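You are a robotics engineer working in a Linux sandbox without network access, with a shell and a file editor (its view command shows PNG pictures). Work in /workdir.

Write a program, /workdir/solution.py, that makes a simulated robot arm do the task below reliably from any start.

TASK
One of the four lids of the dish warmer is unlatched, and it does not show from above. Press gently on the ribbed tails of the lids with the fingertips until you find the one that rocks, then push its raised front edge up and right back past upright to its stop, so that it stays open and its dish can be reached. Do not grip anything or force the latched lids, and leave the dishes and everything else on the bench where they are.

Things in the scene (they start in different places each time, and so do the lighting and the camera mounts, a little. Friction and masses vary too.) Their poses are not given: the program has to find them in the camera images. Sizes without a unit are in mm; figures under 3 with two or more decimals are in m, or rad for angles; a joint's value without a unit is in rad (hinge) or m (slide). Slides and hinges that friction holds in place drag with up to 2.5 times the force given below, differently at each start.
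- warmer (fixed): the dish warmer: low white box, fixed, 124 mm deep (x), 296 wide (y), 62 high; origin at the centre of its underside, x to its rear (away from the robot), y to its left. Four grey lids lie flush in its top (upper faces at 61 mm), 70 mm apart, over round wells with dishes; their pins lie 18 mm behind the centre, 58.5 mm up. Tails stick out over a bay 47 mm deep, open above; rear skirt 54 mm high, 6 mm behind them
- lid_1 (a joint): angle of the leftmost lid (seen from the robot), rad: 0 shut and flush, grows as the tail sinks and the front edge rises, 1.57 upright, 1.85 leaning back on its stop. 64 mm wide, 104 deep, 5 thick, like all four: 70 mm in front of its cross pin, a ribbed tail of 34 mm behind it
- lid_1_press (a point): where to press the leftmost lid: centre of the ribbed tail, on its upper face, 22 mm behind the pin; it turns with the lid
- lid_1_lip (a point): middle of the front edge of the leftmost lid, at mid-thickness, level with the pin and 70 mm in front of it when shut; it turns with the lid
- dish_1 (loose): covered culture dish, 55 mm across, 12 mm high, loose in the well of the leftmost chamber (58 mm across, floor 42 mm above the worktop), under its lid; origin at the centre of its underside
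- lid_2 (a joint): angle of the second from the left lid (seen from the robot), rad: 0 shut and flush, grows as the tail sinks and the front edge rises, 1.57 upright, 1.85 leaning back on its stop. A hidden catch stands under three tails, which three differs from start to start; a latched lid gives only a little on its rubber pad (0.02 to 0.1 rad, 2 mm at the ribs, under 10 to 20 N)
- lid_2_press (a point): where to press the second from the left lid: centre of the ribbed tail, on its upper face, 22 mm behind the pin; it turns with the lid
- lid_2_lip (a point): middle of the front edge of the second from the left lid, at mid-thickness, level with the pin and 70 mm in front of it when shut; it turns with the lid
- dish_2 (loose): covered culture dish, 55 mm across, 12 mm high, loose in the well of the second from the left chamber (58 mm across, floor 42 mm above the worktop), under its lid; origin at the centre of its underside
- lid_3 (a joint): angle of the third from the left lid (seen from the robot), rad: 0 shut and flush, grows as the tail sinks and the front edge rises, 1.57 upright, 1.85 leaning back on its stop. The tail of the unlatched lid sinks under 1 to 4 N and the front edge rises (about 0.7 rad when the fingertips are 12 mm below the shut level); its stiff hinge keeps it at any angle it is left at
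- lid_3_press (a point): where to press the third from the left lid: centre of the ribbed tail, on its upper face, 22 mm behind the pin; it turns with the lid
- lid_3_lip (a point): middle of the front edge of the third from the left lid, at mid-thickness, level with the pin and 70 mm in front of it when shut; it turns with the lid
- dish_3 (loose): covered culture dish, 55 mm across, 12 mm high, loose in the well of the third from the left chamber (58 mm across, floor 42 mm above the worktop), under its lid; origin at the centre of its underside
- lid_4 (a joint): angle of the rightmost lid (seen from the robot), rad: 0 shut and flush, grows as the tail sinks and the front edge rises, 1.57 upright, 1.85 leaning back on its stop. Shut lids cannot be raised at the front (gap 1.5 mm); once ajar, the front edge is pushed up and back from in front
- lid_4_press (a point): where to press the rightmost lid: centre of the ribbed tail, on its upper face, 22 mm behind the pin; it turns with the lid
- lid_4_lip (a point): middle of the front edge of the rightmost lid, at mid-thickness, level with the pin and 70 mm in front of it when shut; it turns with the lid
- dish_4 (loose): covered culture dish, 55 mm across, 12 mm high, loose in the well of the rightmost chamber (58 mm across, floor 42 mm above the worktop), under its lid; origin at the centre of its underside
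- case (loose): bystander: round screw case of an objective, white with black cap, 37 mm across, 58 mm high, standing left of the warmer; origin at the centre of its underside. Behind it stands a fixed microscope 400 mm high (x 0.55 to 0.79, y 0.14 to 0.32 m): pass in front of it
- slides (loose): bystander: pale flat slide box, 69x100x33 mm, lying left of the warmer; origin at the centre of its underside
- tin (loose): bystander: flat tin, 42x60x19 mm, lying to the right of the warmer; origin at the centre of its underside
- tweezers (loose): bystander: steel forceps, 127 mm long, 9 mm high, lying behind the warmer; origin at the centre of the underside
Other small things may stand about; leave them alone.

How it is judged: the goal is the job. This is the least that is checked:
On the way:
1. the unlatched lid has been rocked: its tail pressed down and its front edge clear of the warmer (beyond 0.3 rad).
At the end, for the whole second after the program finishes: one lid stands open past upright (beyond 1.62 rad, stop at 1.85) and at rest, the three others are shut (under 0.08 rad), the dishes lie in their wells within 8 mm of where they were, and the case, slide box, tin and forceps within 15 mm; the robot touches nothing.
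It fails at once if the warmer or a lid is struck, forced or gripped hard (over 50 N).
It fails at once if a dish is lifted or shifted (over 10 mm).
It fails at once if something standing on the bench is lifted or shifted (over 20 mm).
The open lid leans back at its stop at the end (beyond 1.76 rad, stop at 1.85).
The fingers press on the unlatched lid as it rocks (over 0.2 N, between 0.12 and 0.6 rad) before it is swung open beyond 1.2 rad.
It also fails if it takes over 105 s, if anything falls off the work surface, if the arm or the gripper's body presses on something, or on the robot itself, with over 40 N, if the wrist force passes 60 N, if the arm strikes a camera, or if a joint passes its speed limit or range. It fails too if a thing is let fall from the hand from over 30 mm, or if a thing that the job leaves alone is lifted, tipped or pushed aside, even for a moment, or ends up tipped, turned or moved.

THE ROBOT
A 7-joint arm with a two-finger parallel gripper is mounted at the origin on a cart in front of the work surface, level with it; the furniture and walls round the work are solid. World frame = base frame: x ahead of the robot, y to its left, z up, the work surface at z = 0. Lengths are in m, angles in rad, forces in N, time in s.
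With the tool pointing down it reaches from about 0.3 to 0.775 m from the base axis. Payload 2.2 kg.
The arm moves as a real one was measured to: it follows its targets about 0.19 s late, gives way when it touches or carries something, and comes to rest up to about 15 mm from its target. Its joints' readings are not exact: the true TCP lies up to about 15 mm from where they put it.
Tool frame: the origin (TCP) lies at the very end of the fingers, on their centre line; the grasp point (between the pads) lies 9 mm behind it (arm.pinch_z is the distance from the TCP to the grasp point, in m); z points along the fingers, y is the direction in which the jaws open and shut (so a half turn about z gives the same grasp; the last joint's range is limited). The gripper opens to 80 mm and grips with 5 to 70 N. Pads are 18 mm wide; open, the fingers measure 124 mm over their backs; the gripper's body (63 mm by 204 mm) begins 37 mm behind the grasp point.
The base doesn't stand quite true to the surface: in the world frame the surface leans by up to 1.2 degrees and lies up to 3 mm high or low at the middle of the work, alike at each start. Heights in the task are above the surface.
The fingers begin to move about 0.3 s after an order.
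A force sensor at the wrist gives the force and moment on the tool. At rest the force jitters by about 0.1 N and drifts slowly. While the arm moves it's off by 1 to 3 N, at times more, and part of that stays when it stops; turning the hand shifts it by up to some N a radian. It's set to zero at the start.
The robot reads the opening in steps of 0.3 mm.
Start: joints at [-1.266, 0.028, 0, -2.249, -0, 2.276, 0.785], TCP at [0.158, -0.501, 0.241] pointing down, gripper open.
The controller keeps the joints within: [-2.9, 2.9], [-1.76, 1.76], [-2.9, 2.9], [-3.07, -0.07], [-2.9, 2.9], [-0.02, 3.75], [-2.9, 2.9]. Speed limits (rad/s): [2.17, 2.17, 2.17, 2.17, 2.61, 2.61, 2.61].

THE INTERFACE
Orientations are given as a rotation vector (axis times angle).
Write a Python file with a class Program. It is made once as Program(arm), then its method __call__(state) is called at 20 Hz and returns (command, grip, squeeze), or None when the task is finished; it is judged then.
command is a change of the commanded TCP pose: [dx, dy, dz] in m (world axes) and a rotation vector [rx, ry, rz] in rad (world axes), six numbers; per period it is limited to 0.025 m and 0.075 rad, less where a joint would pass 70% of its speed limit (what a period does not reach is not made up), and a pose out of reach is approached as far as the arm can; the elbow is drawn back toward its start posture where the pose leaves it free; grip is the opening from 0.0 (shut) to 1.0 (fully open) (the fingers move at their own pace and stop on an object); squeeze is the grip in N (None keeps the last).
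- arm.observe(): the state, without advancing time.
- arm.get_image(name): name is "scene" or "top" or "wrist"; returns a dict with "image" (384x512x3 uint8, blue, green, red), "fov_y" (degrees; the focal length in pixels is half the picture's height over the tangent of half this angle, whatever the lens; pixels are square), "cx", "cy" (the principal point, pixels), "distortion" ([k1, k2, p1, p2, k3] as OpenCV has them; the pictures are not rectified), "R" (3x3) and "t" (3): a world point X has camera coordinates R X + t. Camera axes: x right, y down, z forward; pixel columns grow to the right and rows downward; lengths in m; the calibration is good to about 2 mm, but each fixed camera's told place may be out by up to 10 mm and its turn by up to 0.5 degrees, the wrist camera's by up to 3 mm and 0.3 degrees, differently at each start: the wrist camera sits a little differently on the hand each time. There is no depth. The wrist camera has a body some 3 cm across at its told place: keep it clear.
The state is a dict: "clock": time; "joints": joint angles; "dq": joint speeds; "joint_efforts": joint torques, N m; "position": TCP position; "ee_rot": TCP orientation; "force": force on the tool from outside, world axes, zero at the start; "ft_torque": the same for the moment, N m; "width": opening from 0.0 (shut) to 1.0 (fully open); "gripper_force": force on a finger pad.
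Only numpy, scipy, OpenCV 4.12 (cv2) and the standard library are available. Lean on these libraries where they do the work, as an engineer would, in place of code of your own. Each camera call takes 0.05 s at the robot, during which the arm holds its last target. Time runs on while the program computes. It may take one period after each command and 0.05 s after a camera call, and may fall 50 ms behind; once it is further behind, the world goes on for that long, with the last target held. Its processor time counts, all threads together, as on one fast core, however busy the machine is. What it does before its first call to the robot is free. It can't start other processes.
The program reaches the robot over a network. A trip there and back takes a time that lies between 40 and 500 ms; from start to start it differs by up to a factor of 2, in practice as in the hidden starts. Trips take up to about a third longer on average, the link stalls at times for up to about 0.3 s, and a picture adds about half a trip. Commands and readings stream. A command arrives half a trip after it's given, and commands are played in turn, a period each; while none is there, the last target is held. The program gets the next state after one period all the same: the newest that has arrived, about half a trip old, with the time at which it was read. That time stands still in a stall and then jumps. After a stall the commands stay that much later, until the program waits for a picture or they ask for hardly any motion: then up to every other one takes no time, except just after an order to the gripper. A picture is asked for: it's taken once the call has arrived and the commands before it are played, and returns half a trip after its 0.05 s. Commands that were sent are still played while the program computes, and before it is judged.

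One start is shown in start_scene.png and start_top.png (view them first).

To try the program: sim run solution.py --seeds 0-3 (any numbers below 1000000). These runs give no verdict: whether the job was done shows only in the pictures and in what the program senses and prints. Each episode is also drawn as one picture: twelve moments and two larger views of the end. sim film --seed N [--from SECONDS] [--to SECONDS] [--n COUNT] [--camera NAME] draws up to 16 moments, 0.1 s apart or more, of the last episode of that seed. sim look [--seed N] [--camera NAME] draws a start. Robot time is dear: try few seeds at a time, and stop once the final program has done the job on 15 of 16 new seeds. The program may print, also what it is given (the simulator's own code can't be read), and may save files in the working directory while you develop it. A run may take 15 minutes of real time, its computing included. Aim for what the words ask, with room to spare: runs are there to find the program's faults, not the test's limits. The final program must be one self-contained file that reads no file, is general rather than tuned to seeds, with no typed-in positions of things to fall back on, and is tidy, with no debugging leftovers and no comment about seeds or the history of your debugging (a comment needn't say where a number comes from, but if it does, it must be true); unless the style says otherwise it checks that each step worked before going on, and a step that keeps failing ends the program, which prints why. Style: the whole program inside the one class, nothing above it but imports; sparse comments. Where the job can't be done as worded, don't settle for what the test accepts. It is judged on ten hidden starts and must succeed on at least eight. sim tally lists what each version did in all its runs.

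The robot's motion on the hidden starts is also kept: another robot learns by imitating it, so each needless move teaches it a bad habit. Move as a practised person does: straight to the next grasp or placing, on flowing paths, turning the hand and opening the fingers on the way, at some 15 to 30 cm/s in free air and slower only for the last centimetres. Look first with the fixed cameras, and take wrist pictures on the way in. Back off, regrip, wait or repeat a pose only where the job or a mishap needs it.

View /workdir/start_scene.png

View /workdir/start_top.png

```bash
cd /workdir; ls -la; sim --help; sim run --help; sim look --help; sim film --help; nproc; python3 -c "import cv2,scipy;print(cv2.__version__)"
```

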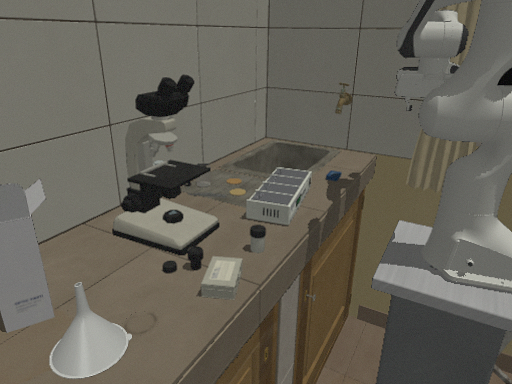

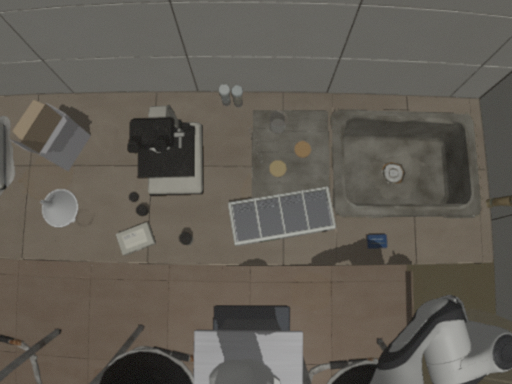

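```text
total 572
drwxr-xr-x  3 agent agent   4096 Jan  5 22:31 .
drwxr-xr-x 23 root  root    4096 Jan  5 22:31 ..
drwxr-xr-x  2 agent agent   4096 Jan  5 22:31 pics
-rw-r--r--  1 agent agent 310900 Jan  1  1970 start_scene.png
-rw-r--r--  1 agent agent 258841 Jan  1  1970 start_top.png
usage: sim [-h] {run,look,film,tally} ...

positional arguments:
  {run,look,film,tally}

options:
  -h, --help            show this help message and exit
usage: sim run [-h] [--seeds SEEDS] [--film] program

positional arguments:
  program

options:
  -h, --help     show this help message and exit
  --seeds SEEDS
  --film
usage: sim look [-h] [--seed SEED] [--camera CAMERA]

options:
  -h, --help       show this help message and exit
  --seed SEED
  --camera CAMERA
usage: sim film [-h] [--seed SEED] [--from START] [--to STOP] [--n N]
                [--camera CAMERA]

options:
  -h, --help       show this help message and exit
  --seed SEED
  --from START
  --to STOP
  --n N
  --camera CAMERA
4
4.12.0
```

```bash
cd /workdir; mkdir -p d; cat > grab.py <<'E'
import numpy as np, pickle, time, cv2
class Program:
    def __init__(s, arm):
        s.arm=arm
    def __call__(s, st):
        d={n:s.arm.get_image(n) for n in ('top','scene','wrist')}
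        d['st']=st
        k=time.time_ns()
        pickle.dump(d,open(f'd/start_{k}.pkl','wb'))
        np.set_printoptions(precision=4,suppress=True)
        print(k,st, s.arm.pinch_z,[a for a in dir(s.arm) if a[0]!='_'])
        for n in ('top','scene','wrist'):
            c=d[n]; R=np.array(c['R']); print(n,c['fov_y'],c['cx'],c['cy'],c['distortion'],R,-R.T@c['t'], [k for k in c])
        print(s.arm.observe()['clock'])
        return None
E
sim run grab.py --seeds 0-7; ls pics d
```

```text
seed 0: ran (2.57 s)
  peaks (forces smoothed over 0.04 s; joint_speed as a share of its limit): {'wrist_N': 0.05, 'joint_speed': 0.0}
  printed:
    1799188617500334635 {'clock': 0.0, 'joints': array([-1.266 ,  0.0266,  0.0001, -2.2481, -0.    ,  2.2765,  0.7854]), 'dq': array([-0.0029, -0.0008, -0.0025, -0.    ,  0.0012,  0.0039,  0.0004]), 'joint_efforts': array([ -0.239 , -28.8175,  -0.1831,  20.6896,   0.4749,   2.2091,
            -0.0335]), 'position': array([ 0.1577, -0.5011,  0.242 ]), 'ee_rot': array([ 2.5322, -1.8578,  0.0022]), 'force': array([0., 0., 0.]), 'ft_torque': array([-0.0019, -0.0012, -0.0029]), 'gripper_force': 0.0, 'width': 0.9994285714285716} 0.0088 ['PlanningError', 'get_image', 'observe', 'pinch_z']
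    top 45.91211332405658 263.2130198176874 187.07364183613993 [-0.1736  0.      0.      0.      0.    ] [[-0.0003 -1.     -0.0028]
     [-0.98    0.0008 -0.1991]
     [ 0.1991  0.0027 -0.98  ]] [ 0.3125 -0.0263  1.3543] ['image', 'fov_y', 'cx', 'cy', 'distortion', 'R', 't']
    scene 53.47411573785556 253.09987027372054 189.9762712123935 [0.0202 0.     0.     0.     0.    ] [[-0.8817 -0.4707 -0.0312]
     [-0.1482  0.3391 -0.929 ]
     [ 0.4479 -0.8145 -0.3687]] [0.0351 0.8563 0.471 ] ['image', 'fov_y', 'cx', 'cy', 'distortion', 'R', 't']
    wrist 67.98745321806454 258.07543743940454 195.30455185522618 [-0.0395  0.      0.      0.      0.    ] [[-0.954  -0.2999 -0.0004]
     [-0.2843  0.9039  0.3196]
     [-0.0955  0.305  -0.9475]] [ 0.1957 -0.5607  0.3345] ['image', 'fov_y', 'cx', 'cy', 'distortion', 'R', 't']
    1.15
seed 1: ran (2.35 s)
  peaks (forces smoothed over 0.04 s; joint_speed as a share of its limit): {'wrist_N': 0.05, 'joint_speed': 0.0}
  printed:
    1799188617223802817 {'clock': 0.0, 'joints': array([-1.266 ,  0.0266,  0.0001, -2.2481,  0.    ,  2.2765,  0.7854]), 'dq': array([-0.0025,  0.0003,  0.0029,  0.0024,  0.0016,  0.0017,  0.0012]), 'joint_efforts': array([ -0.2378, -28.8088,  -0.1789,  20.7   ,   0.4826,   2.2125,
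            -0.0336]), 'position': array([ 0.1577, -0.5011,  0.242 ]), 'ee_rot': array([ 2.5322, -1.8578,  0.0022]), 'force': array([0., 0., 0.]), 'ft_torque': array([ 0.0028, -0.0065,  0.0019]), 'gripper_force': 0.0, 'width': 0.9994285714285716} 0.0088 ['PlanningError', 'get_image', 'observe', 'pinch_z']
    top 45.91211332405658 263.2130198176874 187.07364183613993 [-0.1736  0.      0.      0.      0.    ] [[-0.0189 -0.9998 -0.0042]
     [-0.9843  0.0193 -0.1753]
     [ 0.1753  0.0008 -0.9845]] [ 0.3074 -0.0354  1.3466] ['image', 'fov_y', 'cx', 'cy', 'distortion', 'R', 't']
    scene 53.47411573785556 253.09987027372054 189.9762712123935 [0.0202 0.     0.     0.     0.    ] [[-0.8626 -0.5057 -0.0137]
     [-0.1774  0.3278 -0.9279]
     [ 0.4737 -0.798  -0.3725]] [0.053  0.8759 0.47  ] ['image', 'fov_y', 'cx', 'cy', 'distortion', 'R', 't']
    wrist 67.98745321806454 258.07543743940454 195.30455185522618 [-0.0395  0.      0.      0.      0.    ] [[-0.954  -0.2999 -0.0004]
     [-0.2843  0.9039  0.3196]
     [-0.0955  0.305  -0.9475]] [ 0.1957 -0.5607  0.3345] ['image', 'fov_y', 'cx', 'cy', 'distortion', 'R', 't']
    0.95
seed 2: ran (2.27 s)
  peaks (forces smoothed over 0.04 s; joint_speed as a share of its limit): {'wrist_N': 0.05, 'joint_speed': 0.0}
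  printed:
    1799188617275581834 {'clock': 0.0, 'joints': array([-1.266 ,  0.0266,  0.0001, -2.2481, -0.    ,  2.2765,  0.7854]), 'dq': array([ 0.0017,  0.0014,  0.0016, -0.0021,  0.0013,  0.0003,  0.0003]), 'joint_efforts': array([ -0.2391, -28.8168,  -0.192 ,  20.6895,   0.4773,   2.2097,
            -0.043 ]), 'position': array([ 0.1577, -0.5011,  0.242 ]), 'ee_rot': array([ 2.5322, -1.8577,  0.0022]), 'force': array([0., 0., 0.]), 'ft_torque': array([ 0.0007,  0.0037, -0.002 ]), 'gripper_force': 0.0, 'width': 0.9994285714285716} 0.0088 ['PlanningError', 'get_image', 'observe', 'pinch_z']
    top 45.91211332405658 263.2130198176874 187.07364183613993 [-0.1736  0.      0.      0.      0.    ] [[-0.0295 -0.9995 -0.0145]
     [-0.9801  0.0318 -0.1959]
     [ 0.1962  0.0084 -0.9805]] [ 0.297  -0.045   1.3798] ['image', 'fov_y', 'cx', 'cy', 'distortion', 'R', 't']
    scene 53.47411573785556 253.09987027372054 189.9762712123935 [0.0202 0.     0.     0.     0.    ] [[-0.8681 -0.4963 -0.0067]
     [-0.182   0.331  -0.9259]
     [ 0.4617 -0.8026 -0.3777]] [0.0292 0.8592 0.4756] ['image', 'fov_y', 'cx', 'cy', 'distortion', 'R', 't']
    wrist 67.98745321806454 258.07543743940454 195.30455185522618 [-0.0395  0.      0.      0.      0.    ] [[-0.954  -0.2999 -0.0004]
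     [-0.2843  0.9039  0.3196]
     [-0.0955  0.305  -0.9475]] [ 0.1957 -0.5607  0.3345] ['image', 'fov_y', 'cx', 'cy', 'distortion', 'R', 't']
    0.8833
seed 3: ran (2.61 s)
  peaks (forces smoothed over 0.04 s; joint_speed as a share of its limit): {'wrist_N': 0.05, 'joint_speed': 0.0}
  printed:
    1799188617450136939 {'clock': 0.0, 'joints': array([-1.266 ,  0.0266,  0.0001, -2.2481,  0.    ,  2.2765,  0.7854]), 'dq': array([ 0.0002,  0.002 , -0.0007, -0.0014, -0.0001, -0.0021, -0.0001]), 'joint_efforts': array([ -0.2303, -28.8131,  -0.1874,  20.6815,   0.477 ,   2.2148,
            -0.0318]), 'position': array([ 0.1577, -0.5011,  0.242 ]), 'ee_rot': array([ 2.5322, -1.8578,  0.0022]), 'force': array([0., 0., 0.]), 'ft_torque': array([-0.0019, -0.0026, -0.004 ]), 'gripper_force': 0.0, 'width': 0.9994285714285716} 0.0088 ['PlanningError', 'get_image', 'observe', 'pinch_z']
    top 45.91211332405658 263.2130198176874 187.07364183613993 [-0.1736  0.      0.      0.      0.    ] [[-0.0121 -0.9999 -0.0077]
     [-0.9832  0.0133 -0.1821]
     [ 0.1822  0.0054 -0.9833]] [ 0.3118 -0.0452  1.374 ] ['image', 'fov_y', 'cx', 'cy', 'distortion', 'R', 't']
    scene 53.47411573785556 253.09987027372054 189.9762712123935 [0.0202 0.     0.     0.     0.    ] [[-0.8625 -0.5059  0.0132]
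     [-0.1953  0.3086 -0.9309]
     [ 0.4669 -0.8055 -0.365 ]] [0.04   0.8718 0.4803] ['image', 'fov_y', 'cx', 'cy', 'distortion', 'R', 't']
    wrist 67.98745321806454 258.07543743940454 195.30455185522618 [-0.0395  0.      0.      0.      0.    ] [[-0.954  -0.2999 -0.0004]
     [-0.2843  0.9039  0.3196]
     [-0.0955  0.305  -0.9475]] [ 0.1957 -0.5607  0.3345] ['image', 'fov_y', 'cx', 'cy', 'distortion', 'R', 't']
    1.175
seed 4: ran (2.72 s)
  peaks (forces smoothed over 0.04 s; joint_speed as a share of its limit): {'wrist_N': 0.05, 'joint_speed': 0.0}
  printed:
    1799188622757924246 {'clock': 0.0, 'joints': array([-1.266 ,  0.0266,  0.0001, -2.2481,  0.    ,  2.2765,  0.7854]), 'dq': array([-0.0009, -0.0009, -0.0014,  0.0006,  0.001 , -0.001 , -0.0001]), 'joint_efforts': array([ -0.236 , -28.8239,  -0.1906,  20.6911,   0.4731,   2.2212,
            -0.0451]), 'position': array([ 0.1577, -0.5011,  0.242 ]), 'ee_rot': array([ 2.5322, -1.8578,  0.0022]), 'force': array([0., 0., 0.]), 'ft_torque': array([ 0.0074, -0.0053,  0.008 ]), 'gripper_force': 0.0, 'width': 0.9994285714285716} 0.0088 ['PlanningError', 'get_image', 'observe', 'pinch_z']
    top 45.91211332405658 263.2130198176874 187.07364183613993 [-0.1736  0.      0.      0.      0.    ] [[-0.0351 -0.9994 -0.0028]
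     [-0.979   0.0349 -0.2008]
     [ 0.2008 -0.0043 -0.9796]] [ 0.3104 -0.0378  1.3414] ['image', 'fov_y', 'cx', 'cy', 'distortion', 'R', 't']
    scene 53.47411573785556 253.09987027372054 189.9762712123935 [0.0202 0.     0.     0.     0.    ] [[-0.868  -0.4966  0.0014]
     [-0.1913  0.3316 -0.9238]
     [ 0.4583 -0.8021 -0.3828]] [0.046  0.8813 0.4953] ['image', 'fov_y', 'cx', 'cy', 'distortion', 'R', 't']
    wrist 67.98745321806454 258.07543743940454 195.30455185522618 [-0.0395  0.      0.      0.      0.    ] [[-0.954  -0.2999 -0.0004]
     [-0.2843  0.9039  0.3196]
     [-0.0955  0.305  -0.9475]] [ 0.1957 -0.5607  0.3345] ['image', 'fov_y', 'cx', 'cy', 'distortion', 'R', 't']
    1.275
seed 5: ran (2.54 s)
  peaks (forces smoothed over 0.04 s; joint_speed as a share of its limit): {'wrist_N': 0.05, 'joint_speed': 0.0}
  printed:
    1799188622460831403 {'clock': 0.0, 'joints': array([-1.266 ,  0.0266,  0.0001, -2.2481,  0.    ,  2.2765,  0.7854]), 'dq': array([-0.0014, -0.0021,  0.0007, -0.0001,  0.0011, -0.004 , -0.0017]), 'joint_efforts': array([ -0.2324, -28.826 ,  -0.1826,  20.6775,   0.4715,   2.2075,
            -0.0299]), 'position': array([ 0.1577, -0.5011,  0.242 ]), 'ee_rot': array([ 2.5322, -1.8578,  0.0022]), 'force': array([0., 0., 0.]), 'ft_torque': array([-0.0006,  0.0017,  0.0027]), 'gripper_force': 0.0, 'width': 0.9994285714285716} 0.0088 ['PlanningError', 'get_image', 'observe', 'pinch_z']
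    top 45.91211332405658 263.2130198176874 187.07364183613993 [-0.1736  0.      0.      0.      0.    ] [[-0.0405 -0.9991 -0.0085]
     [-0.9775  0.0413 -0.2068]
     [ 0.2069 -0.0001 -0.9784]] [ 0.2859 -0.0385  1.3725] ['image', 'fov_y', 'cx', 'cy', 'distortion', 'R', 't']
    scene 53.47411573785556 253.09987027372054 189.9762712123935 [0.0202 0.     0.     0.     0.    ] [[-0.8611 -0.5082 -0.0176]
     [-0.1592  0.3023 -0.9398]
     [ 0.4829 -0.8065 -0.3412]] [0.044  0.8865 0.4708] ['image', 'fov_y', 'cx', 'cy', 'distortion', 'R', 't']
    wrist 67.98745321806454 258.07543743940454 195.30455185522618 [-0.0395  0.      0.      0.      0.    ] [[-0.954  -0.2999 -0.0004]
     [-0.2843  0.9039  0.3196]
     [-0.0955  0.305  -0.9475]] [ 0.1957 -0.5607  0.3345] ['image', 'fov_y', 'cx', 'cy', 'distortion', 'R', 't']
    1.125
seed 6: ran (2.3 s)
  peaks (forces smoothed over 0.04 s; joint_speed as a share of its limit): {'wrist_N': 0.05, 'joint_speed': 0.0}
  printed:
    1799188622476688555 {'clock': 0.0, 'joints': array([-1.266 ,  0.0266,  0.0001, -2.2481, -0.    ,  2.2765,  0.7854]), 'dq': array([ 0.0001, -0.0011, -0.001 ,  0.0008,  0.0005, -0.0012,  0.0002]), 'joint_efforts': array([ -0.2286, -28.8092,  -0.1827,  20.6911,   0.4676,   2.2142,
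            -0.0397]), 'position': array([ 0.1577, -0.5011,  0.242 ]), 'ee_rot': array([ 2.5322, -1.8578,  0.0022]), 'force': array([0., 0., 0.]), 'ft_torque': array([0.0033, 0.0012, 0.0015]), 'gripper_force': 0.0, 'width': 0.9994285714285716} 0.0088 ['PlanningError', 'get_image', 'observe', 'pinch_z']
    top 45.91211332405658 263.2130198176874 187.07364183613993 [-0.1736  0.      0.      0.      0.    ] [[ 0.0251 -0.9997 -0.0032]
     [-0.9811 -0.024  -0.1923]
     [ 0.1921  0.008  -0.9813]] [ 0.2919 -0.0562  1.3762] ['image', 'fov_y', 'cx', 'cy', 'distortion', 'R', 't']
    scene 53.47411573785556 253.09987027372054 189.9762712123935 [0.0202 0.     0.     0.     0.    ] [[-0.873  -0.4867 -0.0311]
     [-0.1531  0.3339 -0.9301]
     [ 0.4631 -0.8072 -0.366 ]] [0.0537 0.8874 0.496 ] ['image', 'fov_y', 'cx', 'cy', 'distortion', 'R', 't']
    wrist 67.98745321806454 258.07543743940454 195.30455185522618 [-0.0395  0.      0.      0.      0.    ] [[-0.954  -0.2999 -0.0004]
     [-0.2843  0.9039  0.3196]
     [-0.0955  0.305  -0.9475]] [ 0.1957 -0.5607  0.3345] ['image', 'fov_y', 'cx', 'cy', 'distortion', 'R', 't']
    0.9083
seed 7: ran (2.43 s)
  peaks (forces smoothed over 0.04 s; joint_speed as a share of its limit): {'wrist_N': 0.05, 'joint_speed': 0.0}
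  printed:
    1799188622836512882 {'clock': 0.0, 'joints': array([-1.266 ,  0.0266,  0.0001, -2.2481,  0.    ,  2.2765,  0.7854]), 'dq': array([ 0.0001,  0.0006,  0.0022, -0.0017,  0.0009,  0.0007, -0.0011]), 'joint_efforts': array([ -0.2211, -28.8228,  -0.1973,  20.6992,   0.4724,   2.1997,
            -0.0329]), 'position': array([ 0.1577, -0.5011,  0.242 ]), 'ee_rot': array([ 2.5322, -1.8578,  0.0022]), 'force': array([0., 0., 0.]), 'ft_torque': array([-0.004 ,  0.0027,  0.0072]), 'gripper_force': 0.0, 'width': 0.9994285714285716} 0.0088 ['PlanningError', 'get_image', 'observe', 'pinch_z']
    top 45.91211332405658 263.2130198176874 187.07364183613993 [-0.1736  0.      0.      0.      0.    ] [[-0.0139 -0.9997  0.0197]
     [-0.9823  0.01   -0.1868]
     [ 0.1866 -0.022  -0.9822]] [ 0.3077 -0.0286  1.3444] ['image', 'fov_y', 'cx', 'cy', 'distortion', 'R', 't']
    scene 53.47411573785556 253.09987027372054 189.9762712123935 [0.0202 0.     0.     0.     0.    ] [[-0.8637 -0.5036 -0.0187]
     [-0.1566  0.3036 -0.9398]
     [ 0.479  -0.8088 -0.3411]] [0.0202 0.8663 0.4654] ['image', 'fov_y', 'cx', 'cy', 'distortion', 'R', 't']
    wrist 67.98745321806454 258.07543743940454 195.30455185522618 [-0.0395  0.      0.      0.      0.    ] [[-0.954  -0.2999 -0.0004]
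     [-0.2843  0.9039  0.3196]
     [-0.0955  0.305  -0.9475]] [ 0.1957 -0.5607  0.3345] ['image', 'fov_y', 'cx', 'cy', 'distortion', 'R', 't']
    1.025
8 run
d:
start_1799188617223802817.pkl
start_1799188617275581834.pkl
start_1799188617450136939.pkl
start_1799188617500334635.pkl
start_1799188622460831403.pkl
start_1799188622476688555.pkl
start_1799188622757924246.pkl
start_1799188622836512882.pkl

pics:
```

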